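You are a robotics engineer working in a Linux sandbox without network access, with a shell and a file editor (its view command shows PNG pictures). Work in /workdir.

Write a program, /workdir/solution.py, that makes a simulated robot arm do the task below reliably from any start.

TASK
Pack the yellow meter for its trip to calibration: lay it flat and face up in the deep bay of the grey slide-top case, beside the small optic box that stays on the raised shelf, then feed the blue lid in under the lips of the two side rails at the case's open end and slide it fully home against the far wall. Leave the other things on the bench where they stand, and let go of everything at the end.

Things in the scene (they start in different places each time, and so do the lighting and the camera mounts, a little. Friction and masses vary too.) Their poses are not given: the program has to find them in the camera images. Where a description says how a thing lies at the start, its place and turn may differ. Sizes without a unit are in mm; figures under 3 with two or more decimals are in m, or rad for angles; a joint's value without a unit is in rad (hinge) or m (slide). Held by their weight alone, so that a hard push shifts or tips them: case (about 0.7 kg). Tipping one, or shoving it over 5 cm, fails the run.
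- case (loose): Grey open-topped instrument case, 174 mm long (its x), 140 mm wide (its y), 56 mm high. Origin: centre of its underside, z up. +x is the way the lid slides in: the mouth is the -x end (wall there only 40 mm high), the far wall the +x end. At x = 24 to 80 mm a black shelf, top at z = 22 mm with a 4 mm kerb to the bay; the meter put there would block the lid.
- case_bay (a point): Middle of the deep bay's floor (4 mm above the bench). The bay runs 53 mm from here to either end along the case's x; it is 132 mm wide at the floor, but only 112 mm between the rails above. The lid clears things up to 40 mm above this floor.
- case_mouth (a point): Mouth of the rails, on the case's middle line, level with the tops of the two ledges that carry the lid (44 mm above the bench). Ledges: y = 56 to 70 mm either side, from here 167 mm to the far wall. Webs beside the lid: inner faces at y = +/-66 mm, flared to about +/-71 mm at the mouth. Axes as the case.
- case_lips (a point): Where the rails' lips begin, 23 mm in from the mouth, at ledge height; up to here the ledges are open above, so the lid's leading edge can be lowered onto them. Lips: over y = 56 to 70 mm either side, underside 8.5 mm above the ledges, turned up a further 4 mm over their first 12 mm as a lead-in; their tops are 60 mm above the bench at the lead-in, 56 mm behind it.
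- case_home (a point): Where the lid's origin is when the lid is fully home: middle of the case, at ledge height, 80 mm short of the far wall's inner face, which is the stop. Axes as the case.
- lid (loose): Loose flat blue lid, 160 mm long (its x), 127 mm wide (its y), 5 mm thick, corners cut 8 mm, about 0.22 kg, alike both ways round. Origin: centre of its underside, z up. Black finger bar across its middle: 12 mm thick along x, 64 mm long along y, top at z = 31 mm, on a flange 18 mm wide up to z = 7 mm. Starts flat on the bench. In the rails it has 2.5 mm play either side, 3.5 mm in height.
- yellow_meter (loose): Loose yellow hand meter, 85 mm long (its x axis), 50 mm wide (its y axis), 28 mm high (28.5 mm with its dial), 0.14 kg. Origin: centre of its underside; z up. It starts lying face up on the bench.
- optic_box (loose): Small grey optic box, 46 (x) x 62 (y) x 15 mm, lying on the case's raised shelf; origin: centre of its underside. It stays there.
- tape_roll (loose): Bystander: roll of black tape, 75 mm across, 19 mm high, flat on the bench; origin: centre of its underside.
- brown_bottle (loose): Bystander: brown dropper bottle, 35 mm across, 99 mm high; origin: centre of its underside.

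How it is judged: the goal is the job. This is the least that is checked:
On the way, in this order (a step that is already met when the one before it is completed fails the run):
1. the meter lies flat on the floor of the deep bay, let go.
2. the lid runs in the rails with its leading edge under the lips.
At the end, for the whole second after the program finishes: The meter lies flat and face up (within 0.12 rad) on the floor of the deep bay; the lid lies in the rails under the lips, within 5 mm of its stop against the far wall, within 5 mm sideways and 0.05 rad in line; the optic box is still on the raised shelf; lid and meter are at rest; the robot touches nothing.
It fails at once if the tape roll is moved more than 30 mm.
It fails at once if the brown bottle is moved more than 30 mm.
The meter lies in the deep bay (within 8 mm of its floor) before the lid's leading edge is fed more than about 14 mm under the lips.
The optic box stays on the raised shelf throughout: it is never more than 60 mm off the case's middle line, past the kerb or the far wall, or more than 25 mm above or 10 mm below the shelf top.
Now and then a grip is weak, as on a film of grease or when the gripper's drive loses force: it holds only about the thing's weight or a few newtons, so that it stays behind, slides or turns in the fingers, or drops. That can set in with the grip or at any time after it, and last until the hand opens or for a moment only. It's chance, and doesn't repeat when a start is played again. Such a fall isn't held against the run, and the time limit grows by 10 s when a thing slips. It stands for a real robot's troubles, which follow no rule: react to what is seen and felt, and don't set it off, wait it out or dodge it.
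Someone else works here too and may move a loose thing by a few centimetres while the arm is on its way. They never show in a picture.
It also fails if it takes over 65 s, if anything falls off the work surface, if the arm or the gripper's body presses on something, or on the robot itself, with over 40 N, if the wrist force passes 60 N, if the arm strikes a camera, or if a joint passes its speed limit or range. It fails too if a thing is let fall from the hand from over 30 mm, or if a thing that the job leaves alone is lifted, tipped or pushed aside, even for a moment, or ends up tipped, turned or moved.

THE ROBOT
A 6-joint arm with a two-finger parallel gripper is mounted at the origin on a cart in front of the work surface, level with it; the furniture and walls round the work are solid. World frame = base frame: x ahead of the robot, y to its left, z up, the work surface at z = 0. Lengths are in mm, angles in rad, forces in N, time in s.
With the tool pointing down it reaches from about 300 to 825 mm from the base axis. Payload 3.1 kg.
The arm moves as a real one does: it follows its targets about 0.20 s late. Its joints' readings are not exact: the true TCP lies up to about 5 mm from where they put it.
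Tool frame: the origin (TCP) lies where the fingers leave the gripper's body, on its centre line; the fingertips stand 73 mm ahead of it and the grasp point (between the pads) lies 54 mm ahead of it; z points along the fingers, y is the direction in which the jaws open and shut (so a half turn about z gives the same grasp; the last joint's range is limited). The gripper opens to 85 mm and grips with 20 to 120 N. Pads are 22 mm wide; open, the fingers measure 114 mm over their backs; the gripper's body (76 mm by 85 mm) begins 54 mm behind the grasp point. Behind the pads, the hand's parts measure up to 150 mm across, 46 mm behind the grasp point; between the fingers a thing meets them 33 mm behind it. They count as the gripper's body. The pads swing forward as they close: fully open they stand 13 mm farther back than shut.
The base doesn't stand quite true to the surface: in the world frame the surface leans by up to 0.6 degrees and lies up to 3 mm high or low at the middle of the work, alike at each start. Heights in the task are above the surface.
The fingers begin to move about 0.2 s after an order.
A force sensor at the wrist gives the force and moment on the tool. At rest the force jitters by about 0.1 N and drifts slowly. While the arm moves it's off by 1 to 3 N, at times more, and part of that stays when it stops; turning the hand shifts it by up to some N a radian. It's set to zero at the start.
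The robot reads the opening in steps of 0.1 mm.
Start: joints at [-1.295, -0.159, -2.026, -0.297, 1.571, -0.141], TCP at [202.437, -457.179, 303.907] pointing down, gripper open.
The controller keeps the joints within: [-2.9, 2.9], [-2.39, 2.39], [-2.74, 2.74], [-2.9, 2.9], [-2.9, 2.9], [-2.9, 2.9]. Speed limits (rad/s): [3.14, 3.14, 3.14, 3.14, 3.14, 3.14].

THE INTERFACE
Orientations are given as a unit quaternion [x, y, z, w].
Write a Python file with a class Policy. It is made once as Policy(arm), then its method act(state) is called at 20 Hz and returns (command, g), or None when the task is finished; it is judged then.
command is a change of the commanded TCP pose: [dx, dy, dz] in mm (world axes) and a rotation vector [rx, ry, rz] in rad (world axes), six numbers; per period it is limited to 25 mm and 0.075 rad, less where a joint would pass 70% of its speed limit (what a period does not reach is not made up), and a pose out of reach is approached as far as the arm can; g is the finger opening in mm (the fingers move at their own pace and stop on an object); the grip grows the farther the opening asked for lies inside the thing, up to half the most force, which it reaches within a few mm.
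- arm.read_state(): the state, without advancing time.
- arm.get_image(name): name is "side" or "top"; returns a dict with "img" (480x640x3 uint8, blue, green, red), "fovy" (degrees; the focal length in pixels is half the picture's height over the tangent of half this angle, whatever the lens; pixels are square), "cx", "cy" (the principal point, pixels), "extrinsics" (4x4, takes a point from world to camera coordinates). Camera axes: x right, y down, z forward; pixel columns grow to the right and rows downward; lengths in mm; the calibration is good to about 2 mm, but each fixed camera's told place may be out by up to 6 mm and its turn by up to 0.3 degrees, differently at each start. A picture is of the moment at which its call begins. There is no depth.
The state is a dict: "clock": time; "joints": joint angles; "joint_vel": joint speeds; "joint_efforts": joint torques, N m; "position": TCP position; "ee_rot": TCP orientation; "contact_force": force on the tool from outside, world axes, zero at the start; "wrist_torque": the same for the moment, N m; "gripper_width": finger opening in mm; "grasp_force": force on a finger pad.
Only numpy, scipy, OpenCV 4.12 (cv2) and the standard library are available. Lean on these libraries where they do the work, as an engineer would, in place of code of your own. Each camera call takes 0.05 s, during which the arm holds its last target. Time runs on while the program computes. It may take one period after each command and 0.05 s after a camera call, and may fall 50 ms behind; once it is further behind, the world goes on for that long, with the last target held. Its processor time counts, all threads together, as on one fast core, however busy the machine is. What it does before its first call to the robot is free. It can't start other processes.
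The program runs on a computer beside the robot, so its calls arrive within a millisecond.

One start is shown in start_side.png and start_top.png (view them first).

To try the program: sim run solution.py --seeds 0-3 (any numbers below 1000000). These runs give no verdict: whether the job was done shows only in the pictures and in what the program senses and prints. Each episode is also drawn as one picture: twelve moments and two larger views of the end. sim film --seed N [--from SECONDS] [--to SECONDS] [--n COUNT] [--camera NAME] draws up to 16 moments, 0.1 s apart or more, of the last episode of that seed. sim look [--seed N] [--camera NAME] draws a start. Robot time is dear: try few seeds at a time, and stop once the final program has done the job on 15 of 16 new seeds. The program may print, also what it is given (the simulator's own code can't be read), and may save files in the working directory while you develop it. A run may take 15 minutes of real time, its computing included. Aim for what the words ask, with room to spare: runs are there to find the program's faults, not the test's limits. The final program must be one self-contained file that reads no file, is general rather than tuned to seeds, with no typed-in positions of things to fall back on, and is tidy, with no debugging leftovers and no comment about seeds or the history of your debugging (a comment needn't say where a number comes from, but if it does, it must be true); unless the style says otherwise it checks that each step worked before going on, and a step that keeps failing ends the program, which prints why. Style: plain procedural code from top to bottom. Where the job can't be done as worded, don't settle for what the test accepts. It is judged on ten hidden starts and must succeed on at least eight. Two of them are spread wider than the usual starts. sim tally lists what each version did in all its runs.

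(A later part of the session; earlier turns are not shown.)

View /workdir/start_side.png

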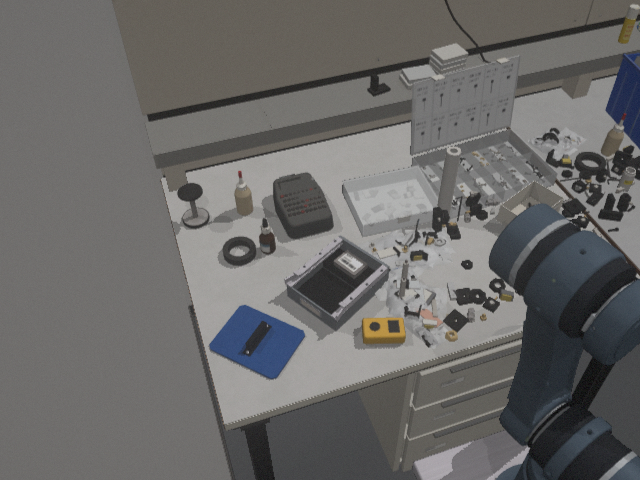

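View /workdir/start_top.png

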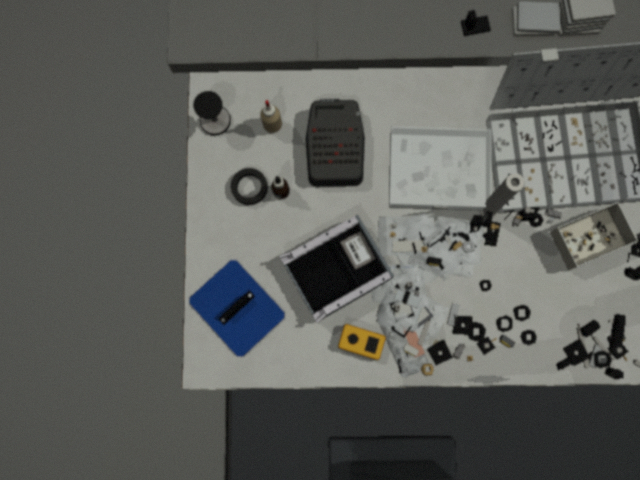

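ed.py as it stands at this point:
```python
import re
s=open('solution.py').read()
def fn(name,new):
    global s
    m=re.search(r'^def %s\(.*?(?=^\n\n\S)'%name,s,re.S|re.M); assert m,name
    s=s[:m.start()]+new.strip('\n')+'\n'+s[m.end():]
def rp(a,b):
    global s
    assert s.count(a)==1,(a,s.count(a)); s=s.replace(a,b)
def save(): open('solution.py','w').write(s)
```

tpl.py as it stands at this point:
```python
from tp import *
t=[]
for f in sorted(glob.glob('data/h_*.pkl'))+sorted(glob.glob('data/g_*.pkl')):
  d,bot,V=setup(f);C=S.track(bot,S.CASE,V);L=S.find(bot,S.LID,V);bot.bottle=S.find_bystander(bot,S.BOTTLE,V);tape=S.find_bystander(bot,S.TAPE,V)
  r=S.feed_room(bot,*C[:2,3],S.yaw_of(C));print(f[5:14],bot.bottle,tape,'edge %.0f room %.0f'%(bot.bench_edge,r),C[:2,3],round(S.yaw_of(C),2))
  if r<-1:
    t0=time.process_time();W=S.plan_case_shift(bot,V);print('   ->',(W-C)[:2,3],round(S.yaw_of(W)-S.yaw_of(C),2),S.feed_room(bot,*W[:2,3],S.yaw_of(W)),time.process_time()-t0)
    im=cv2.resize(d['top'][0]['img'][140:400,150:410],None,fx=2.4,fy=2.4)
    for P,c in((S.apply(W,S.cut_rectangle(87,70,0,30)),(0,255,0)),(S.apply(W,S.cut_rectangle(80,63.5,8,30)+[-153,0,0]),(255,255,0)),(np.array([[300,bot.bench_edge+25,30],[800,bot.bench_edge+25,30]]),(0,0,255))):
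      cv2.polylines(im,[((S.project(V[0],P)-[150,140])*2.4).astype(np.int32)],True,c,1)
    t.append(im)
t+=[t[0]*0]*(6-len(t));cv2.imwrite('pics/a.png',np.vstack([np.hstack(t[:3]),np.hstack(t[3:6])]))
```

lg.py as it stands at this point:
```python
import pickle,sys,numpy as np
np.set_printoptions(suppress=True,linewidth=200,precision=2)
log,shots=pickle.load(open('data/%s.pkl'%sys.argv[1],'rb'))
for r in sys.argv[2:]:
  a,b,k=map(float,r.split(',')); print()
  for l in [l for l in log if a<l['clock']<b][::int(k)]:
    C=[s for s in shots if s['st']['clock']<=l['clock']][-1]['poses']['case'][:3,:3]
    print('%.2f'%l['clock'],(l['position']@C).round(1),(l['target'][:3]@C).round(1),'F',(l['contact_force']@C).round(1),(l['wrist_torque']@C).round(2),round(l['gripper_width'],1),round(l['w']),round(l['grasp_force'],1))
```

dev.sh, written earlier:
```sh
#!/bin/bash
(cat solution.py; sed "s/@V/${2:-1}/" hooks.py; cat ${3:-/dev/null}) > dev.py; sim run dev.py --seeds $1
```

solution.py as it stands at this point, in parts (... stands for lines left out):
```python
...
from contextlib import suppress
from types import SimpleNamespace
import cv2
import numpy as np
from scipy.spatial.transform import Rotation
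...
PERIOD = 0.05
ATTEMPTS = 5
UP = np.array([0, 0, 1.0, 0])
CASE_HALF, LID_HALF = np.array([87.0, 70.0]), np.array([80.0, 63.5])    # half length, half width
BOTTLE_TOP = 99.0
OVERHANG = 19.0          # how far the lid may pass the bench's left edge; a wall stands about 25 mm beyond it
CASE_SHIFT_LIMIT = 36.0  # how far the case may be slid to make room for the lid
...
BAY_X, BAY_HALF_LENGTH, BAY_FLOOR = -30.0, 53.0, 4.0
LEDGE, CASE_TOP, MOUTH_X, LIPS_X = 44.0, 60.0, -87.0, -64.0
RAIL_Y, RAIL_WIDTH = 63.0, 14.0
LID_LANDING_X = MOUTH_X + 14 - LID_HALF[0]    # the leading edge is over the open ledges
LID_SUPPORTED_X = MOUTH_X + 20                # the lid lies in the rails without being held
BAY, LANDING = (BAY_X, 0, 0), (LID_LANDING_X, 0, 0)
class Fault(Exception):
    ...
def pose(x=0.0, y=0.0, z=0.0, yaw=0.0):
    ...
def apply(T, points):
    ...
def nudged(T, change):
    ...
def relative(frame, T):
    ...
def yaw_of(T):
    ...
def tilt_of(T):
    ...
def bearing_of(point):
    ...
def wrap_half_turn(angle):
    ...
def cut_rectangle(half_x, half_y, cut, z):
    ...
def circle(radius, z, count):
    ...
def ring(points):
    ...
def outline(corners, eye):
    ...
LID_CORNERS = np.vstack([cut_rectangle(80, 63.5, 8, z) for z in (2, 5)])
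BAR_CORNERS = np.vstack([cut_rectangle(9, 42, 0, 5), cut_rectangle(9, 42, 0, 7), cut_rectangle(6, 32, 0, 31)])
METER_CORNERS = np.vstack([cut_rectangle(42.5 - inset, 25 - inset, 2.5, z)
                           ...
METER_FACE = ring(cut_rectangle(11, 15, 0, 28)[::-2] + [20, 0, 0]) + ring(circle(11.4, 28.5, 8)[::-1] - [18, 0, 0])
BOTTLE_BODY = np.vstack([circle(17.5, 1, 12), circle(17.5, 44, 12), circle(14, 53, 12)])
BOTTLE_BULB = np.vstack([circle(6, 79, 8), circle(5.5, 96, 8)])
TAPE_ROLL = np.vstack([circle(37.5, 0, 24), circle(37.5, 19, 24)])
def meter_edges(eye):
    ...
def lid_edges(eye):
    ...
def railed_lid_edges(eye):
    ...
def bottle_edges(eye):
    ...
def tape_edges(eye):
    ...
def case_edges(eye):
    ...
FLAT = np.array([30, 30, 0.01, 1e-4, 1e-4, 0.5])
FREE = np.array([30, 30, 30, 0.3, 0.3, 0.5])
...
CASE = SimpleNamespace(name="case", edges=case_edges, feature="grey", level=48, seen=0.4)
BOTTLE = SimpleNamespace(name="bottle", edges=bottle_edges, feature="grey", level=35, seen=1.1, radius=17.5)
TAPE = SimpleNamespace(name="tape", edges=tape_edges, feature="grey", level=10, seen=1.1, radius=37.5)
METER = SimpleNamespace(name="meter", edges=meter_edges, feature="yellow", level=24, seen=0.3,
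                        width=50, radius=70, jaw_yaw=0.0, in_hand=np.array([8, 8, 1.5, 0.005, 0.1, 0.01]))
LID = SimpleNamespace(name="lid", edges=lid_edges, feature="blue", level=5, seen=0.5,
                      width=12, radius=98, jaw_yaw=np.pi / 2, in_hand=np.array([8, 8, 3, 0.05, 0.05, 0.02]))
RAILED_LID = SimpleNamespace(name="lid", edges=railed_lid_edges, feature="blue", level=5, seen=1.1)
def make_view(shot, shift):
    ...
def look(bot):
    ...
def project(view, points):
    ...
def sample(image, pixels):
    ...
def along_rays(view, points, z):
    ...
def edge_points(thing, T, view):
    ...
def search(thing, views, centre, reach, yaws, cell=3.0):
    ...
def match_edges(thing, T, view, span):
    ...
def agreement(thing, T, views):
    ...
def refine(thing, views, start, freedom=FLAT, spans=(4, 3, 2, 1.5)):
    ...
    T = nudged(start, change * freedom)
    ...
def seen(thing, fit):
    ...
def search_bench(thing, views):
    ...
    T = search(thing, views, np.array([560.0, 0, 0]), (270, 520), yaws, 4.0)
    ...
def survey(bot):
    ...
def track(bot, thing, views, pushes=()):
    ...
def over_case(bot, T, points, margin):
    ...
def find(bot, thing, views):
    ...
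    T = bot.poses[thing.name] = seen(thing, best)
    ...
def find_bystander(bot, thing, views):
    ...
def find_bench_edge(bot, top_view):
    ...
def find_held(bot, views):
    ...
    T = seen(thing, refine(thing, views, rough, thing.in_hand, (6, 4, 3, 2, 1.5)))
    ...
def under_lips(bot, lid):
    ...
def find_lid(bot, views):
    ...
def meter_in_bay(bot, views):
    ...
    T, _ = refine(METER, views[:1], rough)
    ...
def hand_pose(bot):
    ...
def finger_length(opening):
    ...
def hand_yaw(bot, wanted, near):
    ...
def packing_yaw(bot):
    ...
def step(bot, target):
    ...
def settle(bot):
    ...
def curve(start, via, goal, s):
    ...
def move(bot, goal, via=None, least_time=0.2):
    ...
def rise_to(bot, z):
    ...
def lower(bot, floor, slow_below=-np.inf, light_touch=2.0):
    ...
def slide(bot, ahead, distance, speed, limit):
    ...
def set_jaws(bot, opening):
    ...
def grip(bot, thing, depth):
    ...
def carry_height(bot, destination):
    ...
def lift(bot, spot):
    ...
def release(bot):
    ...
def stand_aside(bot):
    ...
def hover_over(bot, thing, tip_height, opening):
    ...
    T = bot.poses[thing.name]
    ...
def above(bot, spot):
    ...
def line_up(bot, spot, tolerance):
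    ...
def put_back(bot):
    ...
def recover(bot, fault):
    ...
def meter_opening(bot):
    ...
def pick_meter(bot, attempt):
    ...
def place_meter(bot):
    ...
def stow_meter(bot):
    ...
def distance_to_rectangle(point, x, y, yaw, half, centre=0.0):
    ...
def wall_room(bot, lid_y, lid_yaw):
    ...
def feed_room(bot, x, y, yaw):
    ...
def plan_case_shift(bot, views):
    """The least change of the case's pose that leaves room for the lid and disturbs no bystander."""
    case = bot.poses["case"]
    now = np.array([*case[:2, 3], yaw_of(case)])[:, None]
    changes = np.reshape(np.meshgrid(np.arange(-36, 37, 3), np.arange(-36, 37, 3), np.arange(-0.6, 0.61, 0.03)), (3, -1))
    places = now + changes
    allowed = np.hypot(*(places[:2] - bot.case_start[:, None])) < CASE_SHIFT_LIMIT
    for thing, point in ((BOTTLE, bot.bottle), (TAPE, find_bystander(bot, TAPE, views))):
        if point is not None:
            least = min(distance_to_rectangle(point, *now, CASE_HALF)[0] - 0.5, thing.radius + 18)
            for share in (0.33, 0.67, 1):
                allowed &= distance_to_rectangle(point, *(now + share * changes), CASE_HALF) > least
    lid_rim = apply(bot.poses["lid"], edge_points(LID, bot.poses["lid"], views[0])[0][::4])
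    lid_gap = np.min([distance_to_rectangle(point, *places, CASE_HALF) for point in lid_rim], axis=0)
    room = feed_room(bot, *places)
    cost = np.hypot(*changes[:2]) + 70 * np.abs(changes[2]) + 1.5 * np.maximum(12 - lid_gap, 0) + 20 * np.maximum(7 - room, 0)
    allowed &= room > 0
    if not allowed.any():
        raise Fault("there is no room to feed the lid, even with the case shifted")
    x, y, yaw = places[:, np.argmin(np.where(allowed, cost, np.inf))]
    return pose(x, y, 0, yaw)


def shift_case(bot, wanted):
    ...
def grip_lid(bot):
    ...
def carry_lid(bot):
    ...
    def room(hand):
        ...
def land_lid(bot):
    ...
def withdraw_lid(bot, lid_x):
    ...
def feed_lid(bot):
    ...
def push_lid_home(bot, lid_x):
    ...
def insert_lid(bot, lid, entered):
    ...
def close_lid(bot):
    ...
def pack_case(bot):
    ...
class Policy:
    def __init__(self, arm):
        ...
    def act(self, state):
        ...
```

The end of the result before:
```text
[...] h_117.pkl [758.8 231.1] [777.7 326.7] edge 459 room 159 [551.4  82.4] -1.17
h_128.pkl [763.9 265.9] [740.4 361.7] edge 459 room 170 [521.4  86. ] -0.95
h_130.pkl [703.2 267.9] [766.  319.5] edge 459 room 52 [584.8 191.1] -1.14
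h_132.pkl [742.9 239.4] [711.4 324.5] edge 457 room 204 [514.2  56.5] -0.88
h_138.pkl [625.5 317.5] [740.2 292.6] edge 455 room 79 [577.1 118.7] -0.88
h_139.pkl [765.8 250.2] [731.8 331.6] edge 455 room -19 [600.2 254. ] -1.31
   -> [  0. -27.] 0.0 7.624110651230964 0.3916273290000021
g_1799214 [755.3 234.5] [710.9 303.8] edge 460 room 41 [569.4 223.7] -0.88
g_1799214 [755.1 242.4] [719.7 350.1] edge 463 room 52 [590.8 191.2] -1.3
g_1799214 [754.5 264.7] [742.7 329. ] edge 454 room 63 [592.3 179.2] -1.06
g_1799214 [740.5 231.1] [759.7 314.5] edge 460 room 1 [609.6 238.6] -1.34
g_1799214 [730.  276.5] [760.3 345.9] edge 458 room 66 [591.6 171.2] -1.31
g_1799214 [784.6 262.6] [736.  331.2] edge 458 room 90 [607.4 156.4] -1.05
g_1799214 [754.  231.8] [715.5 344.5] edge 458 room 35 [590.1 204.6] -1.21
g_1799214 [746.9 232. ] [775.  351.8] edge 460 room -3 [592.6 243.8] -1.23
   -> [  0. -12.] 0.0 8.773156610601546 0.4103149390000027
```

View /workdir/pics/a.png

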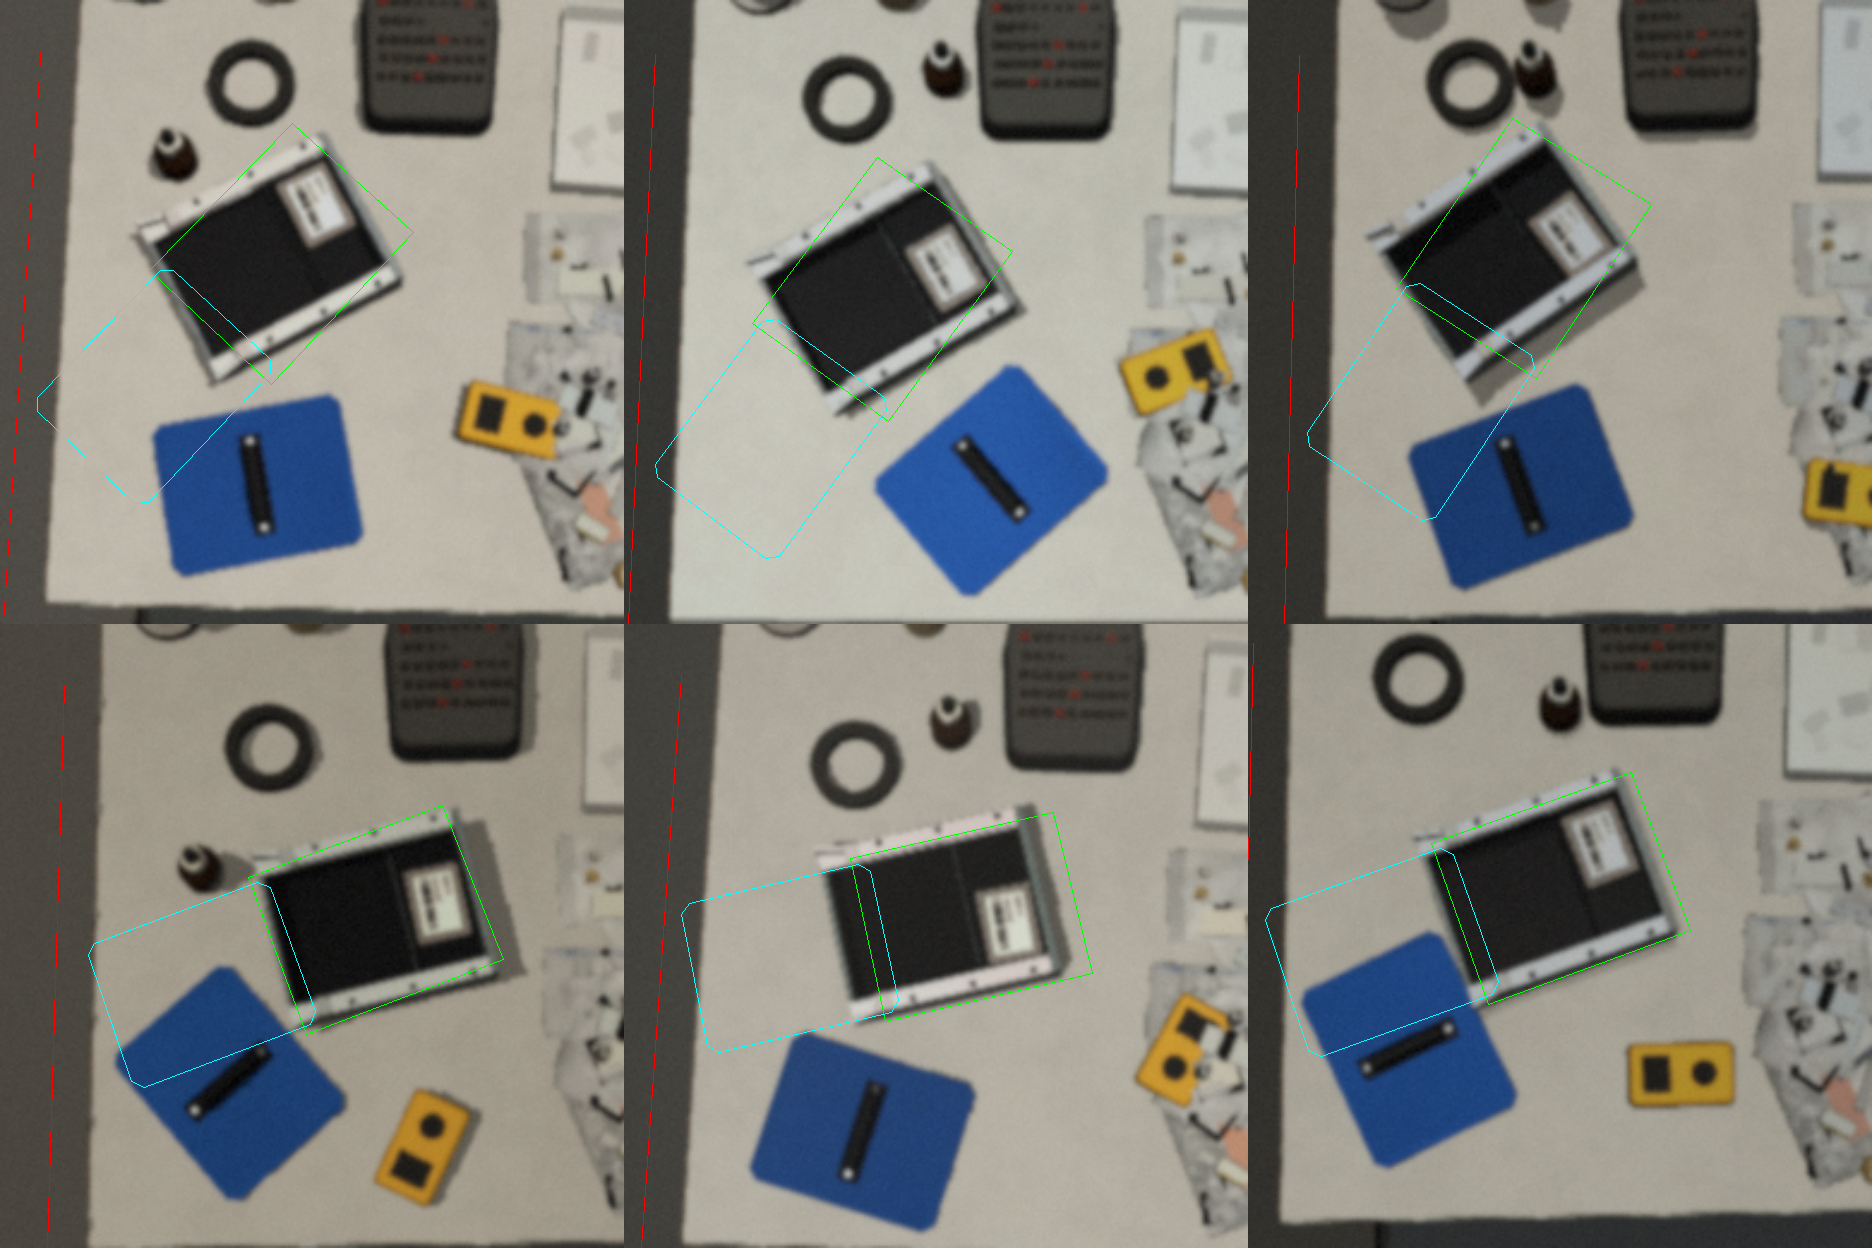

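```bash
cd /workdir; cat > e8.py <<'E'
from ed import *
rp('''    cost = np.hypot(*changes[:2]) + 70 * np.abs(changes[2]) + 1.5 * np.maximum(12 - lid_gap, 0) + 20 * np.maximum(7 - room, 0)
''','''    corners = cut_rectangle(*CASE_HALF, 0, 0) @ case[:2, :3].T
    travel = np.max([np.hypot(changes[0] - changes[2] * y, changes[1] + changes[2] * x) for x, y in corners], axis=0)
    cost = travel + 1.5 * np.maximum(12 - lid_gap, 0) + 20 * np.maximum(7 - room, 0)
''')
save()
E
python3 e8.py; OMP_NUM_THREADS=1 python3 tpl.py | grep -B1 -e '->'; ./dev.sh 107,112,101 | grep -v -e 'find_held meter' -e ' slide '
```

```text
h_101.pkl [705.8 364.3] [776.3 303.1] edge 456 room -33 [619.6 278.1] -1.05
   -> [  0. -36.] 0.06 7.606271240459478 0.3966011779999996
h_103.pkl [788.2 247.6] [767.3 331.5] edge 468 room -37 [598.4 294.8] -1.04
   -> [ 3. -6.] 0.36 6.9799545236666205 0.3792893150000003
h_107.pkl [783.7 281.6] [779.  339.2] edge 456 room -57 [626.2 307.4] -0.98
   -> [  3. -18.] 0.39 7.786910889989514 0.38961994499999975
--
h_112.pkl [639.9 366.8] [749.2 310.9] edge 459 room -7 [594.3 219.7] -1.34
   -> [0. 0.] 0.12 8.292187568699319 0.3810675010000004
--
h_139.pkl [765.8 250.2] [731.8 331.6] edge 455 room -19 [600.2 254. ] -1.31
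   -> [  0. -27.] 0.0 7.624110651230964 0.33507307700000055
--
g_1799214 [746.9 232. ] [775.  351.8] edge 460 room -3 [592.6 243.8] -1.23
   -> [  0. -12.] 0.0 8.773156610601546 0.39489683700000455
seed 107: ran (61.72 s, 5.67 s of it while the program computed)
  peaks (forces smoothed over 0.04 s; joint_speed as a share of its limit): {'wrist_N': 6.9, 'joint_speed': 0.33}
  printed:
      0.0 #1 track case [626.2 307.4  -0. ] yaw -0.980 tilt 0.000 1.78 hand [ 202.3 -456.2  299.4   -1.2]
      0.0 #1 find meter [422.3  20.3   0. ] yaw 1.446 tilt 0.000 1.39 hand [ 202.3 -456.2  299.4   -1.2]
      0.0 bottle [783.5 281.4] room -56.7
      5.3 #2 track meter [422.   19.7   0. ] yaw 1.431 tilt 0.000 0.96 hand [422.4  19.6 135.5   1.4]
      7.4 lower floor 80.2 None
      9.2 #3 track case [626.2 307.4  -0. ] yaw -0.980 tilt 0.000 1.77 hand [421.7  20.2 153.    1.4]
     11.9 #4 track case [626.  307.6   0. ] yaw -0.978 tilt 0.000 1.23 hand [609.7 331.4 153.9   0.6]
     15.2 lower floor 79.8 82.4
     18.1 #5 track case [626.2 307.4   0. ] yaw -0.980 tilt 0.000 1.77 hand [ 423.8 -121.2  231.5    0.6]
     18.1 meter in case [-30.7  -1.2   4. ] yaw 1.579 tilt 0.000 1.76
     18.1 #6 track case [626.2 307.4  -0. ] yaw -0.980 tilt 0.000 1.77 hand [ 423.8 -121.2  231.5    0.6]
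     18.1 #6 find lid [434.3 296.5  -0. ] yaw 1.921 tilt 0.000 1.95 hand [ 423.8 -121.2  231.5    0.6]
     18.1 lid in case [ -97.8 -165.4    0. ] yaw 2.901 tilt 0.000 False
     18.1 bottle [783.4 281.5] room -56.6
    18.1 s: sliding the case aside to make room for the lid
     18.1 tape [779.1 339.3] room -56.6
    plan [626.2 307.4  -0. ] yaw -0.980 tilt 0.000 -> [629.2 289.4   0. ] yaw -0.590 tilt 0.000
     23.6 lower floor 113.8 None
    24.7 s: the hand knocked against something
     26.9 #7 track case [628.1 308.8  -0. ] yaw -0.977 tilt 0.000 1.76 hand [ 423.9 -121.4  231.9    2.2]
     26.9 #7 find lid [434.3 296.5  -0. ] yaw 1.921 tilt 0.000 1.95 hand [ 423.9 -121.4  231.9    2.2]
     26.9 lid in case [ -98.2 -167.5    0. ] yaw 2.898 tilt 0.000 False
     26.9 bottle [783.8 281.5] room -57.8
    26.9 s: sliding the case aside to make room for the lid
     26.9 tape [779.  339.2] room -57.8
    plan [628.1 308.8  -0. ] yaw -0.977 tilt 0.000 -> [634.1 281.8   0. ] yaw -0.647 tilt 0.000
     31.9 lower floor 113.8 None
    33.0 s: the hand knocked against something
     35.1 #8 track case [629.9 310.2  -0. ] yaw -0.974 tilt 0.000 1.76 hand [ 423.9 -121.5  231.9    2.2]
     35.1 #8 find lid [434.3 296.5  -0. ] yaw 1.921 tilt 0.000 1.95 hand [ 423.9 -121.5  231.9    2.2]
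     35.1 lid in case [ -98.6 -169.5    0. ] yaw 2.895 tilt 0.000 False
     35.1 bottle [783.6 281.4] room -58.9
    35.1 s: sliding the case aside to make room for the lid
     35.1 tape [779.  339.2] room -58.9
    plan [629.9 310.2  -0. ] yaw -0.974 tilt 0.000 -> [635.9 286.2   0. ] yaw -0.614 tilt 0.000
     40.0 lower floor 113.8 None
    41.1 s: the hand knocked against something
     43.3 #9 track case [631.8 311.6  -0. ] yaw -0.970 tilt 0.000 1.76 hand [ 423.8 -121.5  231.8    2.2]
     43.3 #9 find lid [434.3 296.5  -0. ] yaw 1.920 tilt 0.000 1.95 hand [ 423.8 -121.5  231.8    2.2]
     43.3 lid in case [ -99.1 -171.5    0. ] yaw 2.891 tilt 0.000 False
     43.3 bottle [783.7 281.4] room -60.0
    43.3 s: sliding the case aside to make room for the lid
     43.3 tape [778.9 339.2] room -60.0
    plan [631.8 311.6  -0. ] yaw -0.970 tilt 0.000 -> [634.8 278.6   0. ] yaw -0.670 tilt 0.000
     48.3 lower floor 113.8 None
    49.4 s: the hand knocked against something
     51.6 #10 track case [633.6 313.   -0. ] yaw -0.967 tilt 0.000 1.77 hand [ 423.8 -121.6  231.8    2.2]
     51.6 #10 find lid [434.3 296.5  -0. ] yaw 1.921 tilt 0.000 1.94 hand [ 423.8 -121.6  231.8    2.2]
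     51.6 lid in case [ -99.6 -173.4    0. ] yaw 2.887 tilt 0.000 False
     51.6 bottle [783.4 281.5] room -61.1
    51.6 s: sliding the case aside to make room for the lid
     51.6 tape [779.  339.2] room -61.1
    plan [633.6 313.   -0. ] yaw -0.967 tilt 0.000 -> [636.6 283.    0. ] yaw -0.637 tilt 0.000
     56.6 lower floor 113.8 None
    57.7 s: the hand knocked against something
     59.9 #11 track case [635.4 314.5  -0. ] yaw -0.963 tilt 0.000 1.75 hand [ 423.8 -121.6  231.8    2.2]
     59.9 #11 find lid [434.3 296.5  -0. ] yaw 1.920 tilt 0.000 1.95 hand [ 423.8 -121.6  231.8    2.2]
     59.9 lid in case [-100.  -175.4    0. ] yaw 2.884 tilt 0.000 False
    59.9 s: giving up: the lid is not home after 5 attempts
    log r17051_2827
seed 112: ran (50.84 s, 3.59 s of it while the program computed)
  peaks (forces smoothed over 0.04 s; joint_speed as a share of its limit): {'wrist_N': 10.03, 'joint_speed': 0.51}
  printed:
      0.0 #1 track case [594.3 219.6   0. ] yaw -1.340 tilt 0.000 1.84 hand [ 202.3 -456.2  299.4   -1.2]
      0.0 #1 find meter [407.6 184.7  -0. ] yaw 2.690 tilt 0.000 1.94 hand [ 202.3 -456.2  299.4   -1.2]
      0.0 bottle [639.9 366.9] room 18.9
      6.6 #2 track meter [407.7 184.5  -0. ] yaw 2.684 tilt 0.000 1.07 hand [407.7 183.7 135.5  -0.5]
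      8.7 lower floor 80.2 None
     10.6 #3 track case [594.6 219.8   0. ] yaw -1.340 tilt 0.000 1.45 hand [407.  184.6 153.   -0.5]
     12.3 #4 track case [594.2 219.7   0. ] yaw -1.340 tilt 0.000 1.16 hand [587.3 248.9 154.1   0.2]
     15.7 lower floor 79.8 83.4
     18.0 #5 track case [594.3 219.6   0. ] yaw -1.340 tilt 0.000 1.82 hand [442.1  11.1 231.9   0.2]
     18.0 meter in case [-31.1  -1.2   4. ] yaw -1.561 tilt 0.000 1.83
     18.0 #6 track case [594.3 219.6   0. ] yaw -1.340 tilt 0.000 1.83 hand [442.1  11.1 231.9   0.2]
     18.0 #6 find lid [463.9 344.2  -0. ] yaw 0.712 tilt 0.000 1.96 hand [442.1  11.1 231.9   0.2]
     18.0 lid in case [-151.1  -98.4   -0. ] yaw 2.052 tilt 0.000 False
     18.0 bottle [640.  366.9] room -6.9
    18.0 s: sliding the case aside to make room for the lid
     18.0 tape [749.2 310.9] room -6.8
    plan [594.3 219.6   0. ] yaw -1.340 tilt 0.000 -> [594.3 219.6   0. ] yaw -1.220 tilt 0.000
     22.5 lower floor 113.8 None
     27.2 #7 track case [599.2 223.1   0. ] yaw -1.222 tilt 0.000 1.55 hand [441.8  11.8 231.7  -1.2]
     27.2 #7 find lid [463.9 344.2  -0. ] yaw 0.711 tilt 0.000 1.96 hand [441.8  11.8 231.7  -1.2]
     27.2 lid in case [-160.   -85.7   -0. ] yaw 1.933 tilt 0.000 False
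     27.2 bottle [640.  366.9] room 2.5
     29.5 #8 track lid [463.9 344.5  -0. ] yaw 0.710 tilt 0.000 1.36 hand [462.8 344.3 139.5  -0.9]
     32.2 lower floor 65.5 72.9
     36.7 #9 track case [599.2 223.4   0. ] yaw -1.221 tilt 0.000 1.18 hand [546.8 366.9 194.8   0.3]
     36.7 #9 find_held lid [550.3 369.2 114.3] yaw -1.220 tilt 0.010 1.19 hand [546.8 366.9 194.8   0.3]
     37.5 #10 track case [599.2 223.4   0. ] yaw -1.222 tilt 0.000 1.15 hand [543.4 364.9 193.2   0.3]
     37.5 #10 find_held lid [546.8 367.  112.9] yaw -1.218 tilt 0.008 1.20 hand [543.4 364.9 193.2   0.3]
     40.4 lower floor 118.1 124.9
     42.6 #11 track case [599.3 223.3   0. ] yaw -1.221 tilt 0.000 0.88 hand [555.9 331.8 126.5   0.3]
     44.0 #12 track case [599.2 223.3   0. ] yaw -1.221 tilt 0.000 0.78 hand [572.9 285.  126.6   0.3]
     49.3 #13 track case [600.1 220.5   0. ] yaw -1.219 tilt 0.000 1.31 hand [442.6  11.7 232.9   0.3]
     49.3 lid in case [-0.3  1.  45.3] yaw -0.004 tilt 0.021 True
    49.3 s: the meter is packed and the lid is home
    log r17049_2825
seed 101: ran (59.58 s, 4.12 s of it while the program computed)
  peaks (forces smoothed over 0.04 s; joint_speed as a share of its limit): {'wrist_N': 14.47, 'joint_speed': 0.45}
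  printed:
      0.0 #1 track case [619.6 278.2   0. ] yaw -1.052 tilt 0.000 1.82 hand [ 202.3 -456.2  299.4   -1.2]
      0.0 #1 find meter [488.1  72.8   0. ] yaw 1.345 tilt 0.000 1.28 hand [ 202.3 -456.2  299.4   -1.2]
      0.0 bottle [705.8 364.2] room -32.9
      5.2 #2 track meter [488.3  72.4   0. ] yaw 1.338 tilt 0.000 0.97 hand [488.3  71.8 135.5   1.3]
      7.4 lower floor 80.2 None
      9.2 #3 track case [619.6 278.1   0. ] yaw -1.052 tilt 0.000 1.81 hand [487.6  72.9 153.    1.3]
     11.3 #4 track case [619.4 278.4   0. ] yaw -1.052 tilt 0.000 1.25 hand [604.6 303.9 154.5   0.5]
     14.6 lower floor 79.8 83.0
     17.3 #5 track case [619.6 278.1   0. ] yaw -1.051 tilt 0.000 1.82 hand [433.7 -79.4 231.5   0.5]
     17.3 meter in case [-31.5  -1.5   4. ] yaw 1.575 tilt 0.000 1.81
     17.3 #6 track case [619.6 278.1   0. ] yaw -1.052 tilt 0.000 1.82 hand [433.7 -79.4 231.5   0.5]
     17.3 #6 find lid [430.8 285.4  -0. ] yaw 1.779 tilt 0.000 1.95 hand [433.7 -79.4 231.5   0.5]
     17.3 lid in case [-100.  -160.3    0. ] yaw 2.830 tilt 0.000 False
     17.3 bottle [705.7 364.2] room -32.8
    17.3 s: sliding the case aside to make room for the lid
     17.3 tape [776.3 303.2] room -32.8
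    plan [619.6 278.1   0. ] yaw -1.052 tilt 0.000 -> [619.6 242.1   0. ] yaw -0.992 tilt 0.000
     22.2 lower floor 113.8 None
     27.2 #7 track case [618.7 254.8   0. ] yaw -0.965 tilt 0.000 1.80 hand [433.9 -80.9 232.1  -1. ]
     27.2 #7 find lid [430.8 285.4  -0. ] yaw 1.779 tilt 0.000 1.95 hand [433.9 -80.9 232.1  -1. ]
     27.2 lid in case [-132.1 -137.1    0. ] yaw 2.745 tilt 0.000 False
     27.2 bottle [705.8 364.2] room -2.9
    27.2 s: sliding the case aside to make room for the lid
     27.2 tape [776.4 303.1] room -2.9
    plan [618.7 254.8   0. ] yaw -0.965 tilt 0.000 -> [618.7 242.8   0. ] yaw -0.965 tilt 0.000
     31.6 lower floor 113.8 None
     36.5 #8 track case [619.9 250.3   0. ] yaw -0.947 tilt 0.000 1.80 hand [434.3 -78.4 232.1  -1. ]
     36.5 #8 find lid [430.8 285.4  -0. ] yaw 1.779 tilt 0.000 1.95 hand [434.3 -78.4 232.1  -1. ]
     36.5 lid in case [-138.9 -133.1    0. ] yaw 2.726 tilt 0.000 False
     36.5 bottle [705.8 364.2] room 3.2
     39.1 #9 track lid [430.6 285.4  -0. ] yaw 1.781 tilt 0.000 1.41 hand [429.9 285.3 139.5   0.2]
     41.8 lower floor 65.5 73.2
     45.7 #10 track case [619.6 250.6   0. ] yaw -0.948 tilt 0.000 1.01 hand [530.6 367.  155.2   0.6]
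     45.7 #10 find_held lid [532.3 364.6  72.7] yaw -0.948 tilt 0.017 1.25 hand [530.6 367.  155.2   0.6]
     46.5 #11 track case [619.7 250.6   0. ] yaw -0.947 tilt 0.000 1.01 hand [529.1 376.2 154.8   0.6]
     46.5 #11 find_held lid [530.8 374.1  71.9] yaw -0.949 tilt 0.015 1.25 hand [529.1 376.2 154.8   0.6]
     48.5 lower floor 119.9 124.4
     50.6 #12 track case [619.7 250.6   0. ] yaw -0.948 tilt 0.000 1.00 hand [548.9 348.2 126.8   0.6]
     52.2 #13 track case [619.5 250.8   0. ] yaw -0.948 tilt 0.000 0.93 hand [578.6 307.1 126.    0.6]
     58.0 #14 track case [621.4 248.6   0. ] yaw -0.946 tilt 0.000 1.67 hand [434.  -80.  232.    0.6]
     58.0 lid in case [-0.7 -3.1 45.5] yaw -0.002 tilt 0.004 True
    58.0 s: the meter is packed and the lid is home
    log r17055_2830
seed 101 drawn, picture: /workdir/pics/film_35_101.png
seed 107 drawn, picture: /workdir/pics/film_35_107.png
seed 112 drawn, picture: /workdir/pics/film_35_112.png
3 run
```

```bash
cd /workdir; python3 lg.py r17051_2827 23.5,25.4,1;  python3 lg.py r17055_2830 22.1,25.2,2; python3 lg.py r17049_2825 22.5,25.2,3
```

```text

23.52 [ 89.  628.5 115.6] [ 88.7 628.3 113.6] F [-4.7 -0.7 -0.1] [ 0.   -0.08  0.13] 46.0 46 0.0
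23.57 [ 89.  628.5 115. ] [ 88.7 628.3 113.5] F [-4.7 -0.7  0.1] [ 0.01 -0.07  0.12] 46.0 46 0.0
23.62 [ 89.  628.4 114.6] [ 88.7 628.3 113.5] F [-4.6 -0.9  0.1] [ 0.02 -0.09  0.13] 46.0 2 0.0
23.68 [ 89.  628.4 114.3] [ 88.7 628.3 113.5] F [-4.6 -0.7  0.2] [ 0.01 -0.07  0.11] 46.0 2 0.0
23.73 [ 89.  628.3 114.1] [ 88.7 628.3 113.5] F [-4.5 -0.7  0.1] [ 0.01 -0.08  0.12] 46.0 2 0.0
23.77 [ 89.  628.3 113.9] [ 88.7 628.3 113.5] F [-4.6 -0.9  0.2] [ 0.02 -0.07  0.13] 46.0 2 0.0
23.82 [ 88.9 628.3 113.8] [ 88.7 628.3 113.5] F [-4.7 -0.9  0.1] [ 0.01 -0.08  0.13] 46.0 2 0.0
23.88 [ 89.  628.2 113.8] [ 88.7 628.3 113.5] F [-4.7 -0.8  0.1] [ 0.01 -0.07  0.14] 40.0 2 0.0
23.93 [ 88.9 628.2 113.7] [ 88.7 628.3 113.5] F [-4.8 -0.9  0.1] [ 0.01 -0.09  0.14] 32.8 2 0.0
23.98 [ 88.9 628.2 113.6] [ 88.7 628.3 113.5] F [-4.5 -0.8  0.1] [ 0.01 -0.08  0.13] 25.2 2 0.0
24.02 [ 89.  628.1 113.6] [ 88.7 628.3 113.5] F [ -6.6 -14.1  12.4] [-2.68  0.32  0.06] 17.8 2 6.7
24.07 [ 89.1 628.3 113.9] [ 88.7 628.3 113.5] F [-3.2  2.8 -5. ] [ 0.32 -0.28  0.1 ] 12.0 2 59.2
24.12 [ 89.  628.3 113.9] [ 88.7 628.3 113.5] F [-3.6  0.8  1.8] [ 0.11 -0.29  0.07] 12.0 2 59.6
24.18 [ 89.  628.3 113.9] [ 88.9 628.3 113.5] F [-4.3 -0.4  2.2] [-0.12 -0.13  0.05] 12.0 2 59.7
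24.23 [ 89.1 628.3 113.9] [ 89.1 628.3 116.9] F [-4.5 -0.1  1.9] [-0.09 -0.1   0.04] 12.0 2 59.7
24.27 [ 89.  628.3 113.9] [ 89.1 628.3 116.9] F [-4.3 -0.   1.8] [-0.09 -0.17  0.01] 12.0 26 59.7
24.32 [ 89.  628.3 113.9] [ 89.1 628.3 116.9] F [-4.1 -0.1  1.8] [-0.07 -0.18  0.01] 12.0 26 59.7
24.38 [ 89.  628.3 113.9] [ 89.1 628.3 116.9] F [-4.2 -0.1  1.9] [-0.09 -0.14  0.02] 12.0 26 59.7
24.43 [ 89.  628.3 113.9] [ 89.1 628.3 116.9] F [-4.3 -0.1  1.9] [-0.08 -0.13  0.02] 12.0 26 59.7
24.48 [ 89.  628.2 113.9] [ 89.1 628.3 116.9] F [-3.6  1.6  3.2] [ 0.28 -0.22  0.07] 12.0 26 59.7
24.52 [ 88.8 627.5 112.8] [ 89.1 628.3 116.9] F [-4.5 -1.3 -0.1] [-0.01 -0.05  0.13] 17.9 26 0.0
24.57 [ 88.6 627.1 112.1] [ 89.1 628.3 116.9] F [-4.9 -1.3 -0.7] [-0.02 -0.06  0.13] 25.0 26 0.0
24.62 [ 88.8 627.3 112.9] [ 89.1 628.3 116.9] F [-4.3 -0.9  0.3] [ 0.   -0.07  0.13] 26.0 26 0.0
24.68 [ 88.7 627.3 113.4] [ 89.1 628.3 116.9] F [-4.6 -0.8  0.2] [ 0.01 -0.07  0.14] 26.0 26 0.0
24.73 [ 88.7 627.3 113.9] [ 89.1 628.3 118.5] F [-4.8 -0.7 -0.1] [-0.   -0.06  0.14] 26.0 26 0.0
24.77 [ 88.8 627.4 114.5] [ 89.1 628.3 123.1] F [-4.5 -0.8 -0.1] [ 0.   -0.07  0.14] 26.0 26 0.0
24.82 [ 88.7 627.4 114.9] [ 89.1 628.3 129.8] F [-4.7 -1.  -0.1] [ 0.   -0.07  0.13] 26.0 26 0.0
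24.88 [ 88.7 627.1 115.7] [ 89.1 628.3 137.1] F [-4.4 -0.6 -0.5] [ 0.01 -0.08  0.14] 26.0 26 0.0
24.93 [ 88.6 626.8 117.5] [ 89.1 628.3 143.8] F [-4.7 -0.7 -0.2] [ 0.01 -0.07  0.13] 26.0 26 0.0
24.98 [ 88.4 626.2 120.5] [ 89.1 628.3 148.4] F [-4.5 -1.5 -0.2] [-0.   -0.06  0.13] 26.0 26 0.0
25.02 [ 88.4 626.1 125.1] [ 89.1 628.3 150. ] F [-5.5 -1.1 -0.5] [-0.02 -0.06  0.13] 26.0 26 0.0
25.07 [ 88.5 626.7 131.4] [ 89.7 627.4 150.4] F [-5.3 -0.6 -0.4] [ 0.01 -0.06  0.13] 26.0 26 0.0
25.12 [ 88.8 627.5 137.8] [ 91.6 624.8 151.5] F [-4.9 -0.7  0.6] [ 0.02 -0.06  0.12] 26.0 26 0.0
25.18 [ 88.9 628.  142.8] [ 94.8 620.4 153.4] F [-4.7 -0.9  0.7] [ 0.02 -0.06  0.13] 26.0 26 0.0
25.23 [ 88.8 627.6 145.9] [ 99.1 614.3 156. ] F [-5.  -0.7  0.2] [ 0.02 -0.08  0.14] 26.0 26 0.0
25.27 [ 88.8 627.2 148.6] [104.7 606.6 159.1] F [-4.5 -0.9 -1.6] [-0.02 -0.05  0.12] 26.0 26 0.0
25.32 [ 89.4 626.5 152.8] [111.3 597.3 162.9] F [-4.8 -0.2  0.2] [ 0.05 -0.06  0.15] 26.0 26 0.0
25.38 [ 90.1 623.6 155.9] [119.  586.6 167.1] F [-4.9  0.1  0. ] [ 0.06 -0.07  0.13] 26.0 26 0.0

22.12 [ 61.1 613.4 115.6] [ 61.1 612.9 113.6] F [-0.2 -0.5  0.1] [ 0.    0.02 -0.02] 46.0 46 0.0
22.22 [ 61.1 613.2 114.6] [ 61.1 612.9 113.5] F [-0.1 -0.5  0.1] [ 0.    0.01 -0.02] 46.0 2 0.0
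22.32 [ 61.1 613.1 114.1] [ 61.1 612.9 113.5] F [-0.1 -0.6  0.1] [-0.01 -0.01 -0.02] 46.0 2 0.0
22.42 [ 61.1 613.1 113.8] [ 61.1 612.9 113.5] F [ 0.  -0.6  0.2] [ 0.   -0.   -0.02] 46.0 2 0.0
22.52 [ 61.  613.  113.7] [ 61.1 612.9 113.5] F [-0.2 -0.6  0. ] [ 0.01  0.01 -0.02] 32.8 2 0.0
22.62 [ 61.1 612.8 113.7] [ 61.1 612.9 113.5] F [ 0.2 -4.1  2.8] [-0.58  0.05 -0.06] 17.8 2 1.4
22.72 [ 61.2 613.1 113.9] [ 61.1 612.9 113.5] F [-0.  -1.   3.5] [-0.23 -0.03 -0.06] 12.1 2 60.0
22.82 [ 61.2 613.1 113.9] [ 61.7 612.6 113.5] F [-0.3 -1.6  3. ] [-0.38  0.05 -0.05] 12.1 2 60.0
22.92 [ 61.2 613.1 113.9] [ 63.6 611.6 113.5] F [-0.1 -1.6  3.2] [-0.34  0.   -0.05] 12.1 2 60.0
23.02 [ 61.2 613.  113.9] [ 66.6 610.1 113.5] F [0.2 1.1 2.1] [ 0.15 -0.04 -0.08] 12.1 2 59.8
23.12 [ 61.3 612.7 113.8] [ 70.5 608.1 113.5] F [0.  1.1 6.5] [ 0.11  0.01 -0.16] 12.1 2 60.3
23.22 [ 61.9 612.4 113.8] [ 75.  605.8 113.5] F [-1.8  0.6 12.5] [ 0.01  0.23 -0.23] 12.1 2 61.2
23.32 [ 62.5 611.4 113.8] [ 79.8 603.3 113.5] F [-0.5  3.  11.6] [ 0.44 -0.05 -0.12] 12.1 2 61.0
23.42 [ 64.3 609.6 113.8] [ 84.4 600.9 113.5] F [-4.6  2.1 13. ] [0.24 0.71 0.03] 12.1 2 61.2
23.52 [ 68.4 607.4 113.8] [ 88.7 598.7 113.5] F [-5.1  1.6 13.1] [0.23 0.76 0.09] 12.1 2 61.2
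23.62 [ 72.8 605.1 113.9] [ 92.2 596.9 113.5] F [-4.9  1.8 13.3] [0.19 0.74 0.07] 12.1 2 61.3
23.72 [ 77.1 603.1 113.9] [ 94.7 595.6 113.5] F [-4.5  1.7 13.6] [0.18 0.74 0.07] 12.1 2 61.3
23.82 [ 80.8 601.2 113.9] [ 95.9 595.  113.5] F [-5.   1.3 13.7] [0.17 0.74 0.07] 12.1 2 61.3
23.92 [ 83.6 599.9 113.9] [ 96.1 594.9 113.5] F [-4.9  1.6 13.4] [0.17 0.74 0.08] 12.1 2 61.3
24.02 [ 85.3 599.  113.9] [ 96.1 594.9 113.5] F [-4.9  1.5 13.6] [0.18 0.72 0.06] 12.1 2 61.3
24.12 [ 86.  598.6 113.9] [ 96.1 594.9 113.5] F [-4.9  1.7 13.5] [0.2  0.74 0.06] 12.1 2 61.3
24.22 [ 86.3 598.5 113.9] [ 96.1 594.9 113.5] F [-4.9  1.6 13.5] [0.21 0.74 0.06] 12.1 2 61.3
24.32 [ 86.4 598.4 113.9] [ 96.1 594.9 113.5] F [-4.8  1.7 13.5] [0.22 0.75 0.06] 12.1 2 61.3
24.42 [ 86.4 598.4 113.9] [ 96.1 594.9 113.5] F [-4.9  1.8 13.4] [0.22 0.74 0.05] 12.1 2 61.3
24.52 [ 86.5 598.4 113.9] [ 96.1 594.9 113.5] F [-4.9  1.8 13.4] [0.22 0.73 0.05] 12.1 2 61.3
24.62 [ 86.5 598.4 113.9] [ 96.1 594.9 113.5] F [-4.9  1.8 13.4] [0.22 0.74 0.05] 12.1 2 61.3
24.72 [ 86.5 598.4 113.9] [ 96.1 594.9 113.5] F [-4.9  1.8 13.4] [0.22 0.74 0.06] 12.1 2 61.3
24.82 [ 86.5 598.4 113.9] [ 96.1 594.9 113.5] F [-4.9  1.9 13.4] [0.22 0.74 0.05] 12.1 26 61.3
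24.92 [ 86.5 598.4 113.9] [ 96.1 594.9 113.5] F [-4.9  1.9 13.4] [0.23 0.73 0.06] 12.1 26 61.3
25.02 [ 86.5 598.4 113.9] [ 96.1 594.9 113.5] F [-5.   1.9 13.4] [0.23 0.72 0.06] 12.1 26 61.3
25.12 [ 88.2 595.5 110.3] [ 96.1 594.9 113.5] F [-0.7 -2.1 -1.6] [-0.07  0.01 -0.04] 25.0 26 0.0

22.52 [-82.8 566.1 114.5] [-82.7 565.8 113.5] F [ 0.2  0.3 -0. ] [-0.01 -0.    0.  ] 46.0 2 0.0
22.68 [-82.7 565.9 113.9] [-82.7 565.8 113.5] F [0.3 0.2 0. ] [-0.01 -0.   -0.  ] 46.0 2 0.0
22.82 [-82.8 565.9 113.7] [-82.7 565.8 113.5] F [0.1 0.2 0. ] [ 0.01  0.01 -0.  ] 32.8 2 0.0
22.98 [-83.  565.9 113.9] [-82.7 565.8 113.5] F [ 0.6  0.4 -3.2] [-0.13 -0.03 -0.04] 12.1 2 59.7
23.12 [-82.9 565.9 113.9] [-82.6 565.8 113.5] F [ 0.3 -1.5  3. ] [-0.49  0.01 -0.02] 12.1 2 60.5
23.27 [-82.9 565.9 113.9] [-81.9 565.8 113.5] F [ 0.2 -1.5  3.1] [-0.46  0.02 -0.1 ] 12.1 2 60.5
23.43 [-82.6 565.9 113.9] [-80.7 565.7 113.5] F [ 0.3 -0.6  2.8] [-0.34 -0.03 -0.14] 12.1 2 60.4
23.57 [-82.2 566.  113.9] [-79.2 565.7 113.5] F [ 1.5 -0.3  2.3] [-0.25 -0.22 -0.16] 12.1 2 60.3
23.73 [-81.4 565.9 113.8] [-77.7 565.7 113.5] F [-0.1 -0.9  6.6] [-0.34  0.04 -0.18] 12.1 2 60.7
23.88 [-80.2 566.1 113.8] [-76.3 565.7 113.5] F [-0.3 -0.8  7.6] [-0.41  0.05 -0.18] 12.1 2 61.0
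24.02 [-79.  566.2 113.8] [-75.5 565.7 113.5] F [-0.3 -1.   8.3] [-0.39  0.03 -0.18] 12.1 2 61.1
24.18 [-78.1 566.3 113.8] [-75.1 565.6 113.5] F [-0.4 -0.8  9.1] [-0.4   0.03 -0.18] 12.1 2 61.2
24.32 [-77.6 566.3 113.8] [-75.1 565.6 113.5] F [-0.7 -0.8  9.8] [-0.42  0.04 -0.18] 12.1 2 61.3
24.48 [-77.4 566.3 113.8] [-75.1 565.6 113.5] F [-0.6 -0.9 10. ] [-0.4   0.03 -0.19] 12.1 2 61.3
24.62 [-77.3 566.3 113.8] [-75.1 565.6 113.5] F [-0.7 -0.9 10. ] [-0.4   0.03 -0.19] 12.1 2 61.3
24.77 [-77.3 566.3 113.8] [-75.1 565.6 113.5] F [-0.6 -0.9  9.9] [-0.41  0.04 -0.18] 12.1 2 61.3
24.93 [-77.3 566.3 113.8] [-75.1 565.6 113.5] F [-0.7 -0.9  9.8] [-0.42  0.04 -0.19] 12.1 2 61.3
25.07 [-77.3 566.3 113.8] [-75.1 565.6 113.5] F [-0.5 -0.9 10. ] [-0.41  0.03 -0.19] 12.1 2 61.3
```

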